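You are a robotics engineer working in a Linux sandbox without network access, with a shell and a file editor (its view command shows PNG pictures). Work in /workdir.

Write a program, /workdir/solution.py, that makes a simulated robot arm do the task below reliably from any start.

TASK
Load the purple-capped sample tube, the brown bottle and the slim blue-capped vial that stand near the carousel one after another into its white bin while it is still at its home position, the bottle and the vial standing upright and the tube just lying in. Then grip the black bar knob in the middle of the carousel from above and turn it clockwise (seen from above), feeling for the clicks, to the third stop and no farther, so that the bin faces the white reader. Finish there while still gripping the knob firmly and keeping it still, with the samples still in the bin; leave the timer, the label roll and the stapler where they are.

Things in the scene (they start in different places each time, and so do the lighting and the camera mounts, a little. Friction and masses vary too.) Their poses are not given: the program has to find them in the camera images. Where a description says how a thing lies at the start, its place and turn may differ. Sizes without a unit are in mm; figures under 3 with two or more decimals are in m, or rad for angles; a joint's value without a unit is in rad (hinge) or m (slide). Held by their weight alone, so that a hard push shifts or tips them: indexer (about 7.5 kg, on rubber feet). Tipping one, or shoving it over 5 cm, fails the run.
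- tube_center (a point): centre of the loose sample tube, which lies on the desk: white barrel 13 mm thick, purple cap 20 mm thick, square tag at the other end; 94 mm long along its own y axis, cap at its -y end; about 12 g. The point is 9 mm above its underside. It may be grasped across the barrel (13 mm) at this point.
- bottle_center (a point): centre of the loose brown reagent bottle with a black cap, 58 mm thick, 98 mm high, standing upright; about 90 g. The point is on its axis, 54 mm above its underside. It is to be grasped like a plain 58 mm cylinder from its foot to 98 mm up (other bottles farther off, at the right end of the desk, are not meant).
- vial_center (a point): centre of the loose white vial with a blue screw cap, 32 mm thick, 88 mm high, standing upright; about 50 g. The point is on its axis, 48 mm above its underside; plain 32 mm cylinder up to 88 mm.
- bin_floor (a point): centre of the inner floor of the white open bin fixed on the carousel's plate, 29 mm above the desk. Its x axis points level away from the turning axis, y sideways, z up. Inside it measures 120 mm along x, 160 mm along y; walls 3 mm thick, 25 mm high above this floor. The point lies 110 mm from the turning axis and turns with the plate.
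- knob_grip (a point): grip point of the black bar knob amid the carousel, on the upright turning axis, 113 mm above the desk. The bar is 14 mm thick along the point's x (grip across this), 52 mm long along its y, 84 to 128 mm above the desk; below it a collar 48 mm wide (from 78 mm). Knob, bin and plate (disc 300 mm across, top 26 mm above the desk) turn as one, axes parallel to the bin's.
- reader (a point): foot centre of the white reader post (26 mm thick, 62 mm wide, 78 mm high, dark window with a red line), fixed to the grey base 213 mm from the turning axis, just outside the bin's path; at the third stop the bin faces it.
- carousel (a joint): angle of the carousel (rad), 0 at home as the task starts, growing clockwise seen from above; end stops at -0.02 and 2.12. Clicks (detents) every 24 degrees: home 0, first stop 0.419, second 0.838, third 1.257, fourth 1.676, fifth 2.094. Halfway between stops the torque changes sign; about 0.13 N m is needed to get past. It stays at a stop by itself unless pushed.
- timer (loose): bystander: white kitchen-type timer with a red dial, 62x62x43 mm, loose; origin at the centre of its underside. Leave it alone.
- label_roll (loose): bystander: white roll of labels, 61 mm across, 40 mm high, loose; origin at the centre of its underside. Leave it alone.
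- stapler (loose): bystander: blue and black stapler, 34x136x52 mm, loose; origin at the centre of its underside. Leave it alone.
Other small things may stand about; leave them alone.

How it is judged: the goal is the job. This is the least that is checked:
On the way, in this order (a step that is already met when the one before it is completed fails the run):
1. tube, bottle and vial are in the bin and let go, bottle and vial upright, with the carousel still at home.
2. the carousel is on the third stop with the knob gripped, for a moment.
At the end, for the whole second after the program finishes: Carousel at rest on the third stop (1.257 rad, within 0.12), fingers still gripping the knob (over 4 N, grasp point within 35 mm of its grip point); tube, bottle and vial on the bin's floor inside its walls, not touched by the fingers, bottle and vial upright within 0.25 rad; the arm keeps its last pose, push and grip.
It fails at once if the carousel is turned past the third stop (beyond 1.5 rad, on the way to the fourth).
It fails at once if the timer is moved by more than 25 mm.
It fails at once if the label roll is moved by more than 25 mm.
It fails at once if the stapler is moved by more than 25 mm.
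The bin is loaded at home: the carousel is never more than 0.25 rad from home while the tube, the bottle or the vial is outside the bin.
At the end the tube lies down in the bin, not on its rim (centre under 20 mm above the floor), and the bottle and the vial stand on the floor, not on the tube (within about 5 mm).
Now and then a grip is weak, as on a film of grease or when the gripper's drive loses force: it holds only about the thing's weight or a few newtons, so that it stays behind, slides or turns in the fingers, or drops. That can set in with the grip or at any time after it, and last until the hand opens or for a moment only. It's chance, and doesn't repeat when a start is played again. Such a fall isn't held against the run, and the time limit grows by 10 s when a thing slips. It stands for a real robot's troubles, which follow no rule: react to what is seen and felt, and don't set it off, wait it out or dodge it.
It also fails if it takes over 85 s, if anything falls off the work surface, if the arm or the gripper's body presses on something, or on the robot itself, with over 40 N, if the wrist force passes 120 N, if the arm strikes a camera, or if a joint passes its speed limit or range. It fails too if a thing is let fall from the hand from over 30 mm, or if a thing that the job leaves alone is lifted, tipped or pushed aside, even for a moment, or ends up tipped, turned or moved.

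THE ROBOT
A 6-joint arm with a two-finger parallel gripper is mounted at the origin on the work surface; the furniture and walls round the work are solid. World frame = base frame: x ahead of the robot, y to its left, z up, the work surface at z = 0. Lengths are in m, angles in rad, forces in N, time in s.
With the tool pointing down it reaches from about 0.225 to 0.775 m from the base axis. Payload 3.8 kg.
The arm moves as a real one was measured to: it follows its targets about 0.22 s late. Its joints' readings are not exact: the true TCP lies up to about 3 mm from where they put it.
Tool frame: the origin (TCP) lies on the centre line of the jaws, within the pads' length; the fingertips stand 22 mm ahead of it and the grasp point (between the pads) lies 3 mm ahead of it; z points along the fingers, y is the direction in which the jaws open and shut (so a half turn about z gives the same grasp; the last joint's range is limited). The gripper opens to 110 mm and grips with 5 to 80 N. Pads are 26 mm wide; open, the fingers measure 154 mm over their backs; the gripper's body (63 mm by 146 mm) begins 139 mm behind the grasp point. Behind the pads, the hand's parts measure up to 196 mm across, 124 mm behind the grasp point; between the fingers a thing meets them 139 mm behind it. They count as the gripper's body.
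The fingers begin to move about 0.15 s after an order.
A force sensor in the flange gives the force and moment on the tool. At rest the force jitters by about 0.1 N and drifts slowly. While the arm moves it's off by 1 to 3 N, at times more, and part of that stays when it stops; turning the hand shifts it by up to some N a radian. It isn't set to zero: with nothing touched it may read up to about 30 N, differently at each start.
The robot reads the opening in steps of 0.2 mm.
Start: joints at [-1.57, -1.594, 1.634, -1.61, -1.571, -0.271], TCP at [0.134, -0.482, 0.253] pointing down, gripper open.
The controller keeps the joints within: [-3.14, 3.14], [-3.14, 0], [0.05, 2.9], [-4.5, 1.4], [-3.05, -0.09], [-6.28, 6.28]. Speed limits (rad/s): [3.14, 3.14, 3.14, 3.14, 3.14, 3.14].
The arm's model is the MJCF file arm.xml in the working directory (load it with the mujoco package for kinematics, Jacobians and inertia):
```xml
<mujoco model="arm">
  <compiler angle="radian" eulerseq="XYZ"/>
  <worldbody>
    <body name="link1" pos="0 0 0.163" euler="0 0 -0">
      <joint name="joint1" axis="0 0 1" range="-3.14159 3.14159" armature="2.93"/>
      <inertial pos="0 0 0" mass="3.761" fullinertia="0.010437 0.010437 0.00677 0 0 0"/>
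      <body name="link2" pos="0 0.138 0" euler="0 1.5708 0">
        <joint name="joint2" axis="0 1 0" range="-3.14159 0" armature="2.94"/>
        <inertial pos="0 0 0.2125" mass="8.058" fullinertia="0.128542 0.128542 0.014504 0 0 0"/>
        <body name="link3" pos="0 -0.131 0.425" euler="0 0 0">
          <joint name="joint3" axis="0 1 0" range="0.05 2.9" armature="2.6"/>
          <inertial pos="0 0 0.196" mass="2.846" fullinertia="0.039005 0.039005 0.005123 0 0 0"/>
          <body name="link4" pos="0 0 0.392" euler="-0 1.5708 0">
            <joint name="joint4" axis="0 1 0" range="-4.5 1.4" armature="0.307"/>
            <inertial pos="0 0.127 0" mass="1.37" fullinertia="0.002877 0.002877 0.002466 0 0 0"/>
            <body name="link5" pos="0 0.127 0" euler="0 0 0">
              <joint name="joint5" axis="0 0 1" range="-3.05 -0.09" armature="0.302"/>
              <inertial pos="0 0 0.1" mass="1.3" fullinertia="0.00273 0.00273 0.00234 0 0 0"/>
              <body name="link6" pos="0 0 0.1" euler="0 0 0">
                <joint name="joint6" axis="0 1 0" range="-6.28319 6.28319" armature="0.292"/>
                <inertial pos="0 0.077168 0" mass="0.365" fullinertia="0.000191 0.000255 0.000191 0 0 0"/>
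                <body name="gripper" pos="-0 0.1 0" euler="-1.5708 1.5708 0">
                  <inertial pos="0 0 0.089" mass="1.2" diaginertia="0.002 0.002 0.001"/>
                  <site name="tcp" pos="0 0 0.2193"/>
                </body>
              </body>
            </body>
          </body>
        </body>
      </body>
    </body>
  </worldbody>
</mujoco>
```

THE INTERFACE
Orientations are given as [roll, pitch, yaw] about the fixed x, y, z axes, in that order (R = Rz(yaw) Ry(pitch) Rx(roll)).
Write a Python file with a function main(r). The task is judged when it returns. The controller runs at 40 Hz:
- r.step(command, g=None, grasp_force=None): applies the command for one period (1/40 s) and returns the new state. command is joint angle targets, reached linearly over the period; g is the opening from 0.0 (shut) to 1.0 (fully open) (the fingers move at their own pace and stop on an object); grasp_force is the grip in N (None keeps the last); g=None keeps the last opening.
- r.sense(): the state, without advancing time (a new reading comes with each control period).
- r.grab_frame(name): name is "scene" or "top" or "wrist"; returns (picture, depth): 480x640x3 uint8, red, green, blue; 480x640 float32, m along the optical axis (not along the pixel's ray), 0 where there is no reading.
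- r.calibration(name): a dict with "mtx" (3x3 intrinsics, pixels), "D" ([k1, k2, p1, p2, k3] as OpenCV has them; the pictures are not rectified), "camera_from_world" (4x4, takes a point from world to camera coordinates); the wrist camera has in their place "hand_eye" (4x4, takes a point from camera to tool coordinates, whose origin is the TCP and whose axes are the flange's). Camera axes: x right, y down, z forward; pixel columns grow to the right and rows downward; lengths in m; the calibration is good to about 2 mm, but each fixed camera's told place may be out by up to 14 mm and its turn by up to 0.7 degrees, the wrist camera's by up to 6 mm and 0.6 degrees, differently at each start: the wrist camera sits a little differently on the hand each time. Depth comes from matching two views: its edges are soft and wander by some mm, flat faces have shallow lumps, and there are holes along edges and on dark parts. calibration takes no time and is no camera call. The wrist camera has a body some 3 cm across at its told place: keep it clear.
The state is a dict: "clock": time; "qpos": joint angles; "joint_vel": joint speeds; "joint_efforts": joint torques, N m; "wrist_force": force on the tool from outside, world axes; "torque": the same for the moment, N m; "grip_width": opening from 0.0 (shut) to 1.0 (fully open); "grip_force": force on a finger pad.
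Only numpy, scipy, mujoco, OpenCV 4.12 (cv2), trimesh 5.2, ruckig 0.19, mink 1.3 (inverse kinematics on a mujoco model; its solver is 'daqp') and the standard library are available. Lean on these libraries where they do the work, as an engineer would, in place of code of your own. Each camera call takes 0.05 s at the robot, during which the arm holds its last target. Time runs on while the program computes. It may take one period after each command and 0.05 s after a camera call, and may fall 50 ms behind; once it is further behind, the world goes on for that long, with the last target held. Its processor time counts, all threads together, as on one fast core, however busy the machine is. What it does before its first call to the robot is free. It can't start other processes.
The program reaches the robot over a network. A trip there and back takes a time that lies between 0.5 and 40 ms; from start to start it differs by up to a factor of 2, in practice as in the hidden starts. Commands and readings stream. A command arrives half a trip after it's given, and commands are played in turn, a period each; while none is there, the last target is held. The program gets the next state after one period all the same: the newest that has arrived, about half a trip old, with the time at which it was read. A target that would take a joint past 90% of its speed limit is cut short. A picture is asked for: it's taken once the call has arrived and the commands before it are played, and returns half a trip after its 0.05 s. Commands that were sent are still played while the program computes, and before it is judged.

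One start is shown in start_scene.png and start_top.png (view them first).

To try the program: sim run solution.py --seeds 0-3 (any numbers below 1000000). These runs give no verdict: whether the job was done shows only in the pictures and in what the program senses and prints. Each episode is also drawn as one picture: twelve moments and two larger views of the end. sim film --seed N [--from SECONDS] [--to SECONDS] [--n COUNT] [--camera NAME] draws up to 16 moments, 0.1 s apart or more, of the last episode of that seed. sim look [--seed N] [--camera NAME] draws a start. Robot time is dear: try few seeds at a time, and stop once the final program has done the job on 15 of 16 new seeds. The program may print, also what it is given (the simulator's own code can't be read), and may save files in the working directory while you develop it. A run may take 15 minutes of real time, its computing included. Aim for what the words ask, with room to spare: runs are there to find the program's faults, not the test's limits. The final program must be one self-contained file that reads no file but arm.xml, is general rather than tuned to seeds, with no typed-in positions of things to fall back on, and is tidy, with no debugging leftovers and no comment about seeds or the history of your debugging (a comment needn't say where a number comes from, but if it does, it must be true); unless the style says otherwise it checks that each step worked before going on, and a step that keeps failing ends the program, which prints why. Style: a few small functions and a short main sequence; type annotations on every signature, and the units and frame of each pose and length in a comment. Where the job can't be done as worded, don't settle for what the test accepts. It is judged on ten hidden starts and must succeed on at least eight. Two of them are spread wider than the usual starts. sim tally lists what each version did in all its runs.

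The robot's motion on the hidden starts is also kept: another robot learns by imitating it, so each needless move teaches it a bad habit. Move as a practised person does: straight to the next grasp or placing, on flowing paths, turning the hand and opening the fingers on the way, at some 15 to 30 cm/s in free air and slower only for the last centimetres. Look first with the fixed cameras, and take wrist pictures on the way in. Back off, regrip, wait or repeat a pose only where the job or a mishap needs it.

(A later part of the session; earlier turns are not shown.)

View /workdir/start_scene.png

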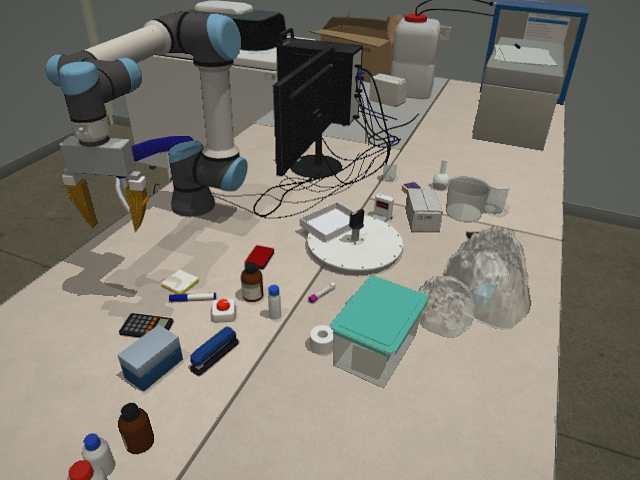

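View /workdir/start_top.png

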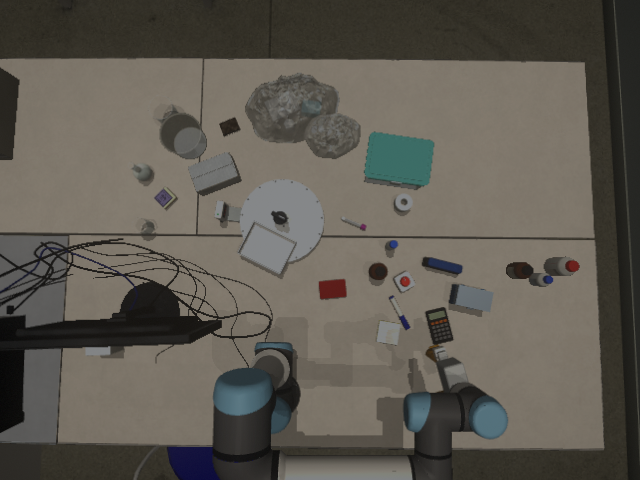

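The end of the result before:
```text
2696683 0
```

```bash
cd /workdir; md5sum solution.py; sim run solution.py --seeds 100-103; sim run solution.py --seeds 104-107
```

```text
2022a0ad6395419d18ed0f508533755a  solution.py
seed 100: ran (32.4 s, 0.25 s of it while the program computed)
  peaks (forces smoothed over 0.04 s; joint_speed as a share of its limit): {'wrist_N': 9.52, 'joint_speed': 0.28}
  printed:
    the grip on the bottle gave way as it was lifted
    3 clicks felt, the carousel is 2.96 stops from home
    done: the bin is loaded and faces the reader
seed 101: ran (32.4 s, 0.27 s of it while the program computed)
  peaks (forces smoothed over 0.04 s; joint_speed as a share of its limit): {'wrist_N': 12.33, 'joint_speed': 0.31}
  printed:
    the tube slipped from the fingers
    3 clicks felt, the carousel is 2.97 stops from home
    done: the bin is loaded and faces the reader
seed 102: ran (33.42 s, 0.33 s of it while the program computed)
  peaks (forces smoothed over 0.04 s; joint_speed as a share of its limit): {'wrist_N': 5.24, 'joint_speed': 0.34}
  printed:
    the tube slipped from the fingers
    3 clicks felt, the carousel is 3.01 stops from home
    done: the bin is loaded and faces the reader
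seed 103: ran (31.62 s, 0.27 s of it while the program computed)
  peaks (forces smoothed over 0.04 s; joint_speed as a share of its limit): {'wrist_N': 15.94, 'joint_speed': 0.2}
  printed:
    3 clicks felt, the carousel is 2.99 stops from home
    done: the bin is loaded and faces the reader
seed 100 drawn, picture: /workdir/pics/film_37_100.png
seed 101 drawn, picture: /workdir/pics/film_37_101.png
seed 102 drawn, picture: /workdir/pics/film_37_102.png
seed 103 drawn, picture: /workdir/pics/film_37_103.png
4 run
seed 104: ran (37.17 s, 0.22 s of it while the program computed)
  peaks (forces smoothed over 0.04 s; joint_speed as a share of its limit): {'wrist_N': 5.68, 'joint_speed': 0.23}
  printed:
    the grip on the bottle gave way as it was lifted
    the grip on the vial gave way as it was lifted
    3 clicks felt, the carousel is 3.00 stops from home
    done: the bin is loaded and faces the reader
seed 105: ran (30.09 s, 0.53 s of it while the program computed)
  peaks (forces smoothed over 0.04 s; joint_speed as a share of its limit): {'wrist_N': 8.16, 'joint_speed': 0.24}
  printed:
    3 clicks felt, the carousel is 3.02 stops from home
    done: the bin is loaded and faces the reader
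seed 106: ran (39.11 s, 0.37 s of it while the program computed)
  peaks (forces smoothed over 0.04 s; joint_speed as a share of its limit): {'wrist_N': 10.15, 'joint_speed': 0.22}
  printed:
    the grip on the bottle gave way as it was lifted
    the grip on the bottle gave way as it was lifted
    3 clicks felt, the carousel is 2.97 stops from home
    done: the bin is loaded and faces the reader
seed 107: ran (31.53 s, 0.16 s of it while the program computed)
  peaks (forces smoothed over 0.04 s; joint_speed as a share of its limit): {'wrist_N': 7.25, 'joint_speed': 0.21}
  printed:
    3 clicks felt, the carousel is 3.01 stops from home
    done: the bin is loaded and faces the reader
seed 104 drawn, picture: /workdir/pics/film_41_104.png
seed 105 drawn, picture: /workdir/pics/film_41_105.png
seed 106 drawn, picture: /workdir/pics/film_41_106.png
seed 107 drawn, picture: /workdir/pics/film_41_107.png
4 run
```

```bash
cd /workdir; sim run solution.py --seeds 108-111; sim run solution.py --seeds 112-115; sim look --seed 100 --camera top
```

```text
seed 108: ran (34.63 s, 0.38 s of it while the program computed)
  peaks (forces smoothed over 0.04 s; joint_speed as a share of its limit): {'wrist_N': 4.67, 'joint_speed': 0.31}
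  printed:
    the grip on the bottle gave way as it was lifted
    3 clicks felt, the carousel is 3.01 stops from home
    done: the bin is loaded and faces the reader
seed 109: ran (31.9 s, 0.36 s of it while the program computed)
  peaks (forces smoothed over 0.04 s; joint_speed as a share of its limit): {'wrist_N': 7.68, 'joint_speed': 0.29}
  printed:
    3 clicks felt, the carousel is 3.00 stops from home
    done: the bin is loaded and faces the reader
seed 110: ran (32.41 s, 0.55 s of it while the program computed)
  peaks (forces smoothed over 0.04 s; joint_speed as a share of its limit): {'wrist_N': 6.75, 'joint_speed': 0.23}
  printed:
    3 clicks felt, the carousel is 2.98 stops from home
    done: the bin is loaded and faces the reader
seed 111: ran (32.19 s, 0.58 s of it while the program computed)
  peaks (forces smoothed over 0.04 s; joint_speed as a share of its limit): {'wrist_N': 8.77, 'joint_speed': 0.42}
  printed:
    3 clicks felt, the carousel is 2.97 stops from home
    done: the bin is loaded and faces the reader
seed 108 drawn, picture: /workdir/pics/film_45_108.png
seed 109 drawn, picture: /workdir/pics/film_45_109.png
seed 110 drawn, picture: /workdir/pics/film_45_110.png
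seed 111 drawn, picture: /workdir/pics/film_45_111.png
4 run
seed 112: ran (35.53 s, 0.37 s of it while the program computed)
  peaks (forces smoothed over 0.04 s; joint_speed as a share of its limit): {'wrist_N': 8.89, 'joint_speed': 0.23}
  printed:
    3 clicks felt, the carousel is 2.97 stops from home
    done: the bin is loaded and faces the reader
seed 113: ran (30.31 s, 0.29 s of it while the program computed)
  peaks (forces smoothed over 0.04 s; joint_speed as a share of its limit): {'wrist_N': 5.87, 'joint_speed': 0.28}
  printed:
    3 clicks felt, the carousel is 2.98 stops from home
    done: the bin is loaded and faces the reader
seed 114: ran (35.04 s, 0.16 s of it while the program computed)
  peaks (forces smoothed over 0.04 s; joint_speed as a share of its limit): {'wrist_N': 7.82, 'joint_speed': 0.31}
  printed:
    the grip on the vial gave way as it was lifted
    3 clicks felt, the carousel is 2.98 stops from home
    done: the bin is loaded and faces the reader
seed 115: ran (30.77 s, 0.19 s of it while the program computed)
  peaks (forces smoothed over 0.04 s; joint_speed as a share of its limit): {'wrist_N': 8.72, 'joint_speed': 0.3}
  printed:
    3 clicks felt, the carousel is 2.98 stops from home
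    done: the bin is loaded and faces the reader
seed 112 drawn, picture: /workdir/pics/film_49_112.png
seed 113 drawn, picture: /workdir/pics/film_49_113.png
seed 114 drawn, picture: /workdir/pics/film_49_114.png
seed 115 drawn, picture: /workdir/pics/film_49_115.png
4 run
picture: /workdir/pics/look_2.png
```

```bash
cd /workdir; cat > final.py <<'E'
import glob,cv2,numpy as np
W=[];D=[]
for s in range(100,116):
    im=cv2.imread(glob.glob(f'pics/film_*_{s}.png')[0])
    w=cv2.resize(im[675:1125,:600],(480,360),interpolation=cv2.INTER_AREA); cv2.putText(w,str(s),(5,25),0,.8,(0,255,255),2); W.append(w)
    a,b=im[:225,:300],im[450:675,900:1200]
    g=lambda x:cv2.cvtColor(x,cv2.COLOR_BGR2GRAY)
    d=np.dstack([g(b),g(b),g(a)])[85:205,40:200]; d=cv2.resize(d,(480,360),interpolation=cv2.INTER_CUBIC); cv2.putText(d,str(s),(5,25),0,.8,(0,255,255),2); D.append(d)
for n,L in (('a',W),('b',D)): cv2.imwrite(f'pics/{n}.png',np.vstack([np.hstack(L[i:i+4]) for i in range(0,16,4)]))
E
python final.py; sim tally | tail -8; md5sum solution.py; wc -l solution.py; grep -n -i "dbg\|debug" solution.py; grep -n seed solution.py
```

View /workdir/pics/a.png

View /workdir/pics/b.png

```text
version 10, dev.py: 2 runs, on seeds 4-5; peak wrist force 44 N, highest fall 118 mm, largest shift of a thing to be left alone 0 mm
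version 11, dev.py: 2 runs, on seeds 4-5; peak wrist force 12 N, highest fall 106 mm, largest shift of a thing to be left alone 0 mm
version 12, dev.py: 4 runs, on seeds 10-13; peak wrist force 17 N, highest fall 0 mm, largest shift of a thing to be left alone 0 mm
version 13, dev.py: 1 runs, on seeds 11; peak wrist force 10 N, highest fall 0 mm, largest shift of a thing to be left alone 0 mm
version 14, dev.py: 2 runs, on seeds 14-15; peak wrist force 2 N, highest fall 88 mm, largest shift of a thing to be left alone 0 mm
version 15, dev.py: 2 runs, on seeds 14-15; peak wrist force 9 N, highest fall 138 mm, largest shift of a thing to be left alone 0 mm
version 16, stage.py: 1 runs, on seeds 4; peak wrist force 8 N, highest fall 3 mm, largest shift of a thing to be left alone 0 mm
version 17, solution.py as it stands: 16 runs, on seeds 100-115; peak wrist force 16 N, highest fall 0 mm, largest shift of a thing to be left alone 0 mm
2022a0ad6395419d18ed0f508533755a  solution.py
1034 solution.py
108:    points, faces = trimesh.sample.sample_surface(mesh, count, seed=0)
```

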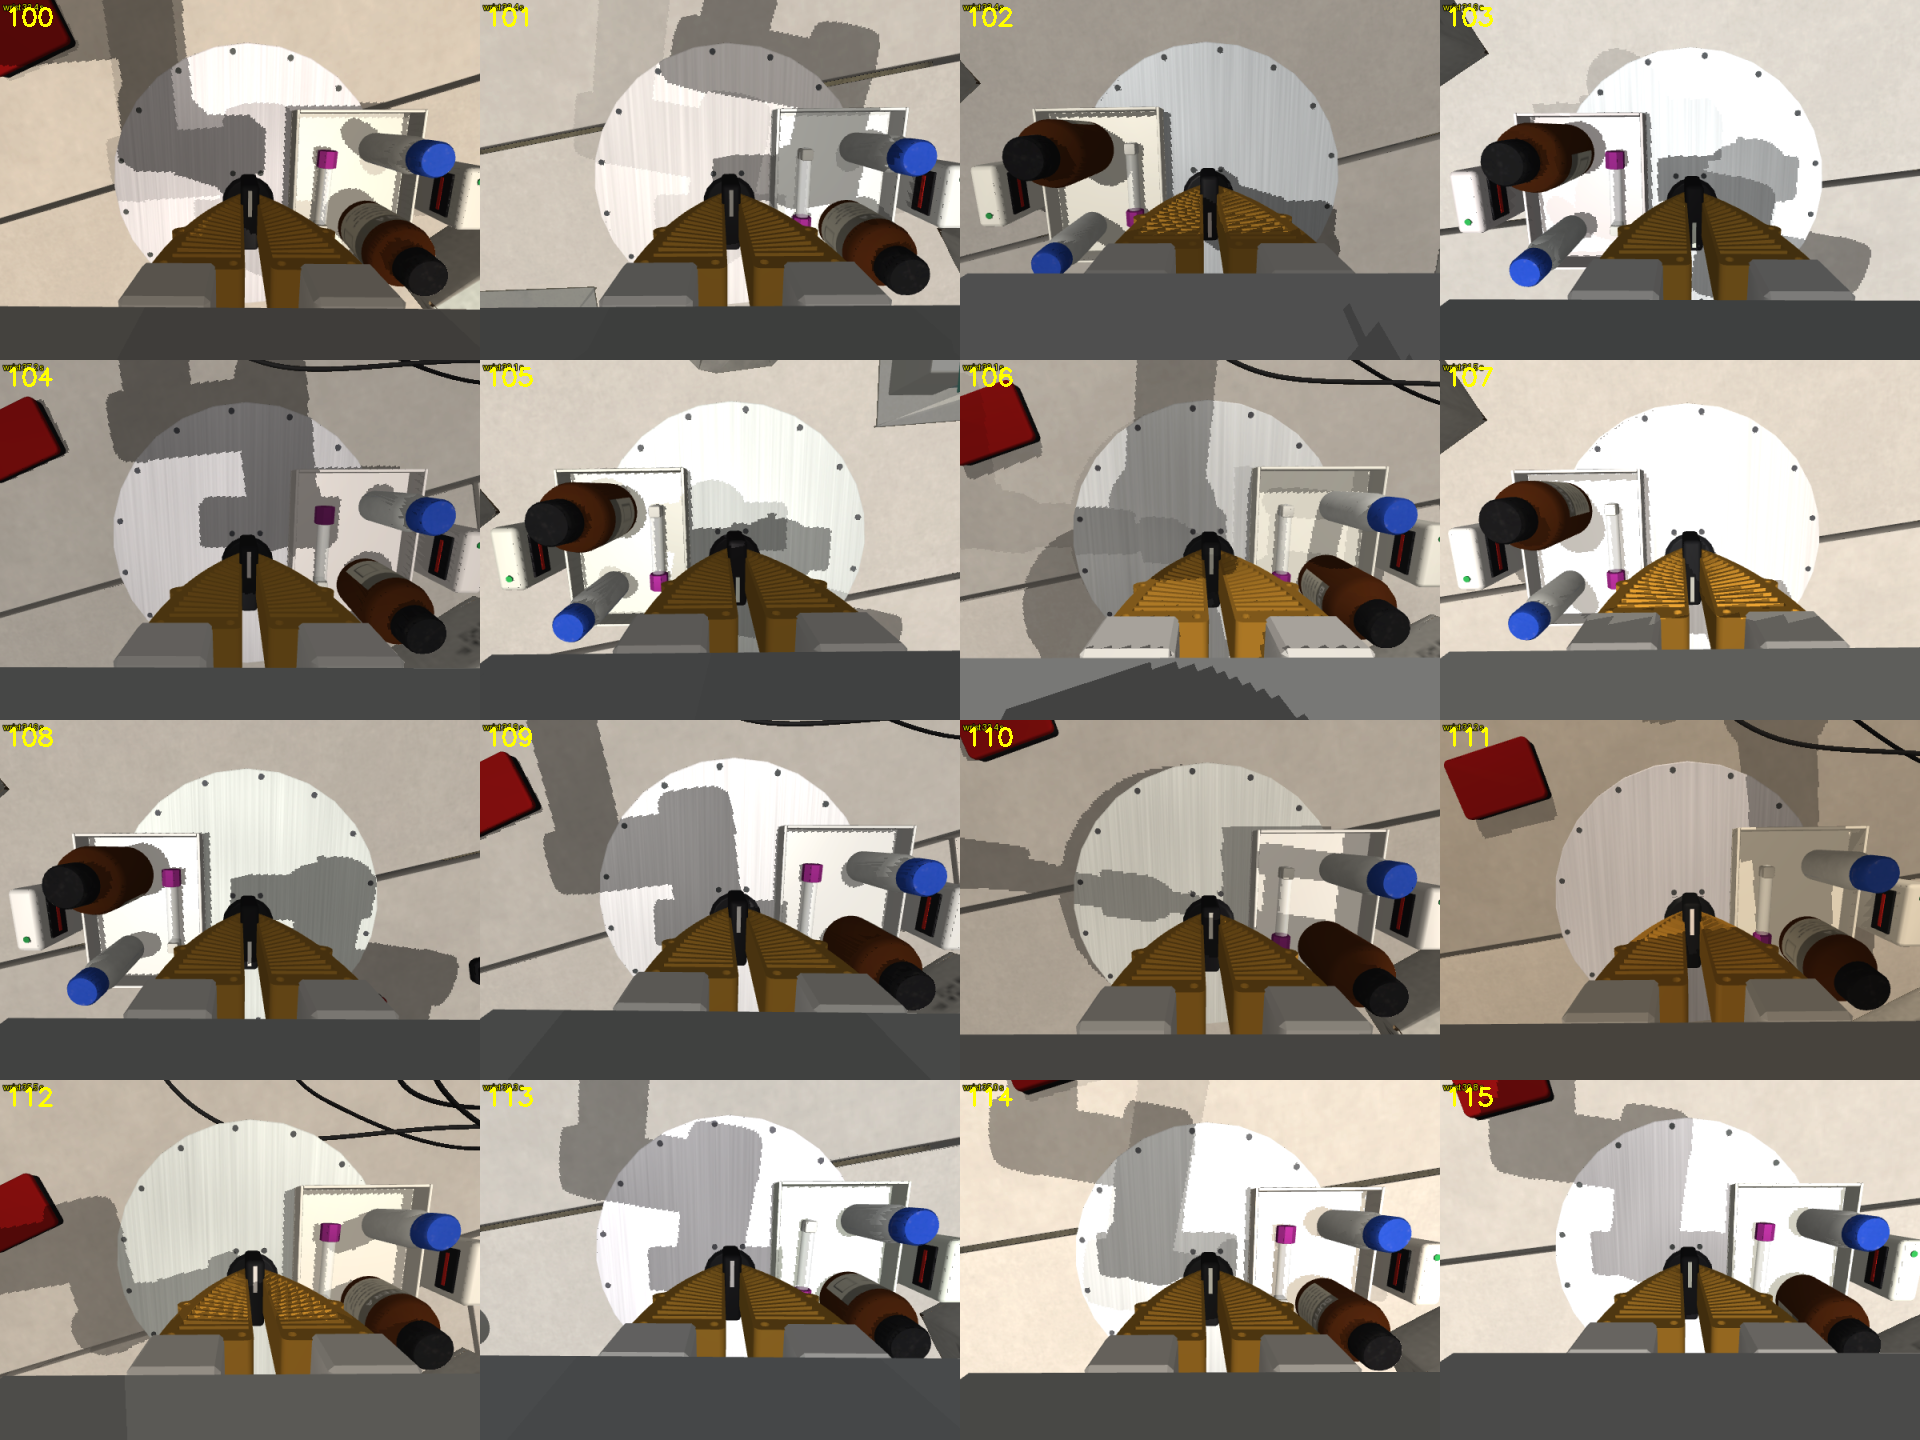

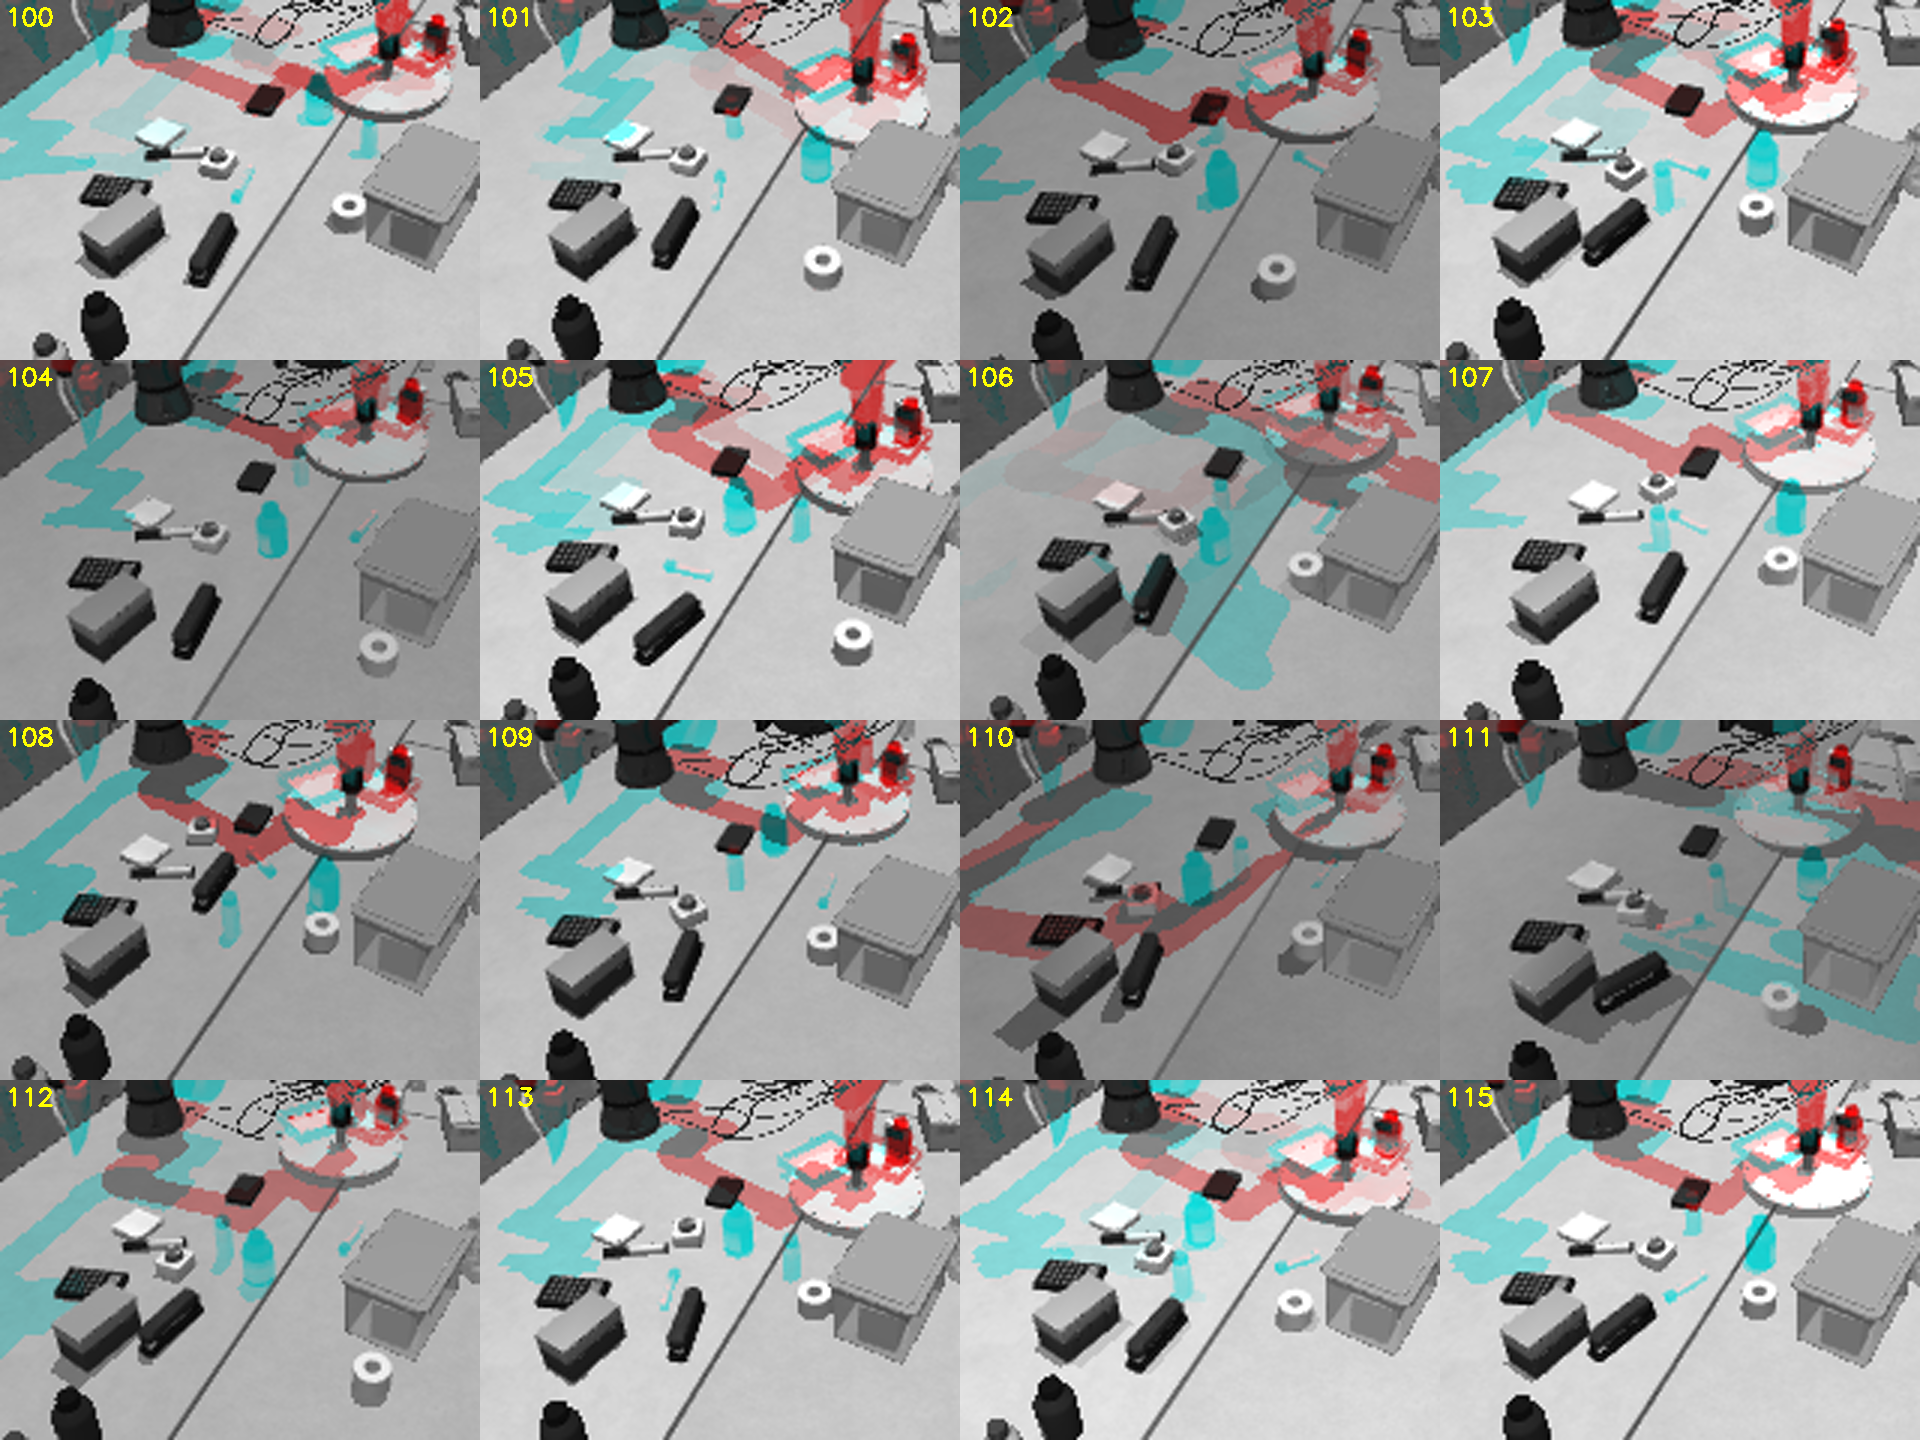

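```bash
cd /workdir && md5sum solution.py && wc -l solution.py && python3 -c "import ast;ast.parse(open('solution.py').read());print('parses')" && sim tally | tail -25
```

```text
2022a0ad6395419d18ed0f508533755a  solution.py
1034 solution.py
parses
versions 1-5: 15 runs
version 6, dev.py: 1 runs, on seeds 2; peak wrist force 11 N, highest fall 1 mm, largest shift of a thing to be left alone 0 mm
version 7, dev.py: 1 runs, on seeds 1; peak wrist force 13 N, highest fall 1 mm, largest shift of a thing to be left alone 0 mm
version 8, dev.py: 1 runs, on seeds 3; peak wrist force 13 N, highest fall 102 mm, largest shift of a thing to be left alone 0 mm
version 9, dev.py: 1 runs, on seeds 3; peak wrist force 13 N, highest fall 102 mm, largest shift of a thing to be left alone 0 mm
version 10, dev.py: 2 runs, on seeds 4-5; peak wrist force 44 N, highest fall 118 mm, largest shift of a thing to be left alone 0 mm
version 11, dev.py: 2 runs, on seeds 4-5; peak wrist force 12 N, highest fall 106 mm, largest shift of a thing to be left alone 0 mm
version 12, dev.py: 4 runs, on seeds 10-13; peak wrist force 17 N, highest fall 0 mm, largest shift of a thing to be left alone 0 mm
version 13, dev.py: 1 runs, on seeds 11; peak wrist force 10 N, highest fall 0 mm, largest shift of a thing to be left alone 0 mm
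version 14, dev.py: 2 runs, on seeds 14-15; peak wrist force 2 N, highest fall 88 mm, largest shift of a thing to be left alone 0 mm
version 15, dev.py: 2 runs, on seeds 14-15; peak wrist force 9 N, highest fall 138 mm, largest shift of a thing to be left alone 0 mm
version 16, stage.py: 1 runs, on seeds 4; peak wrist force 8 N, highest fall 3 mm, largest shift of a thing to be left alone 0 mm
version 17, solution.py as it stands: 16 runs, on seeds 100-115; peak wrist force 16 N, highest fall 0 mm, largest shift of a thing to be left alone 0 mm
```

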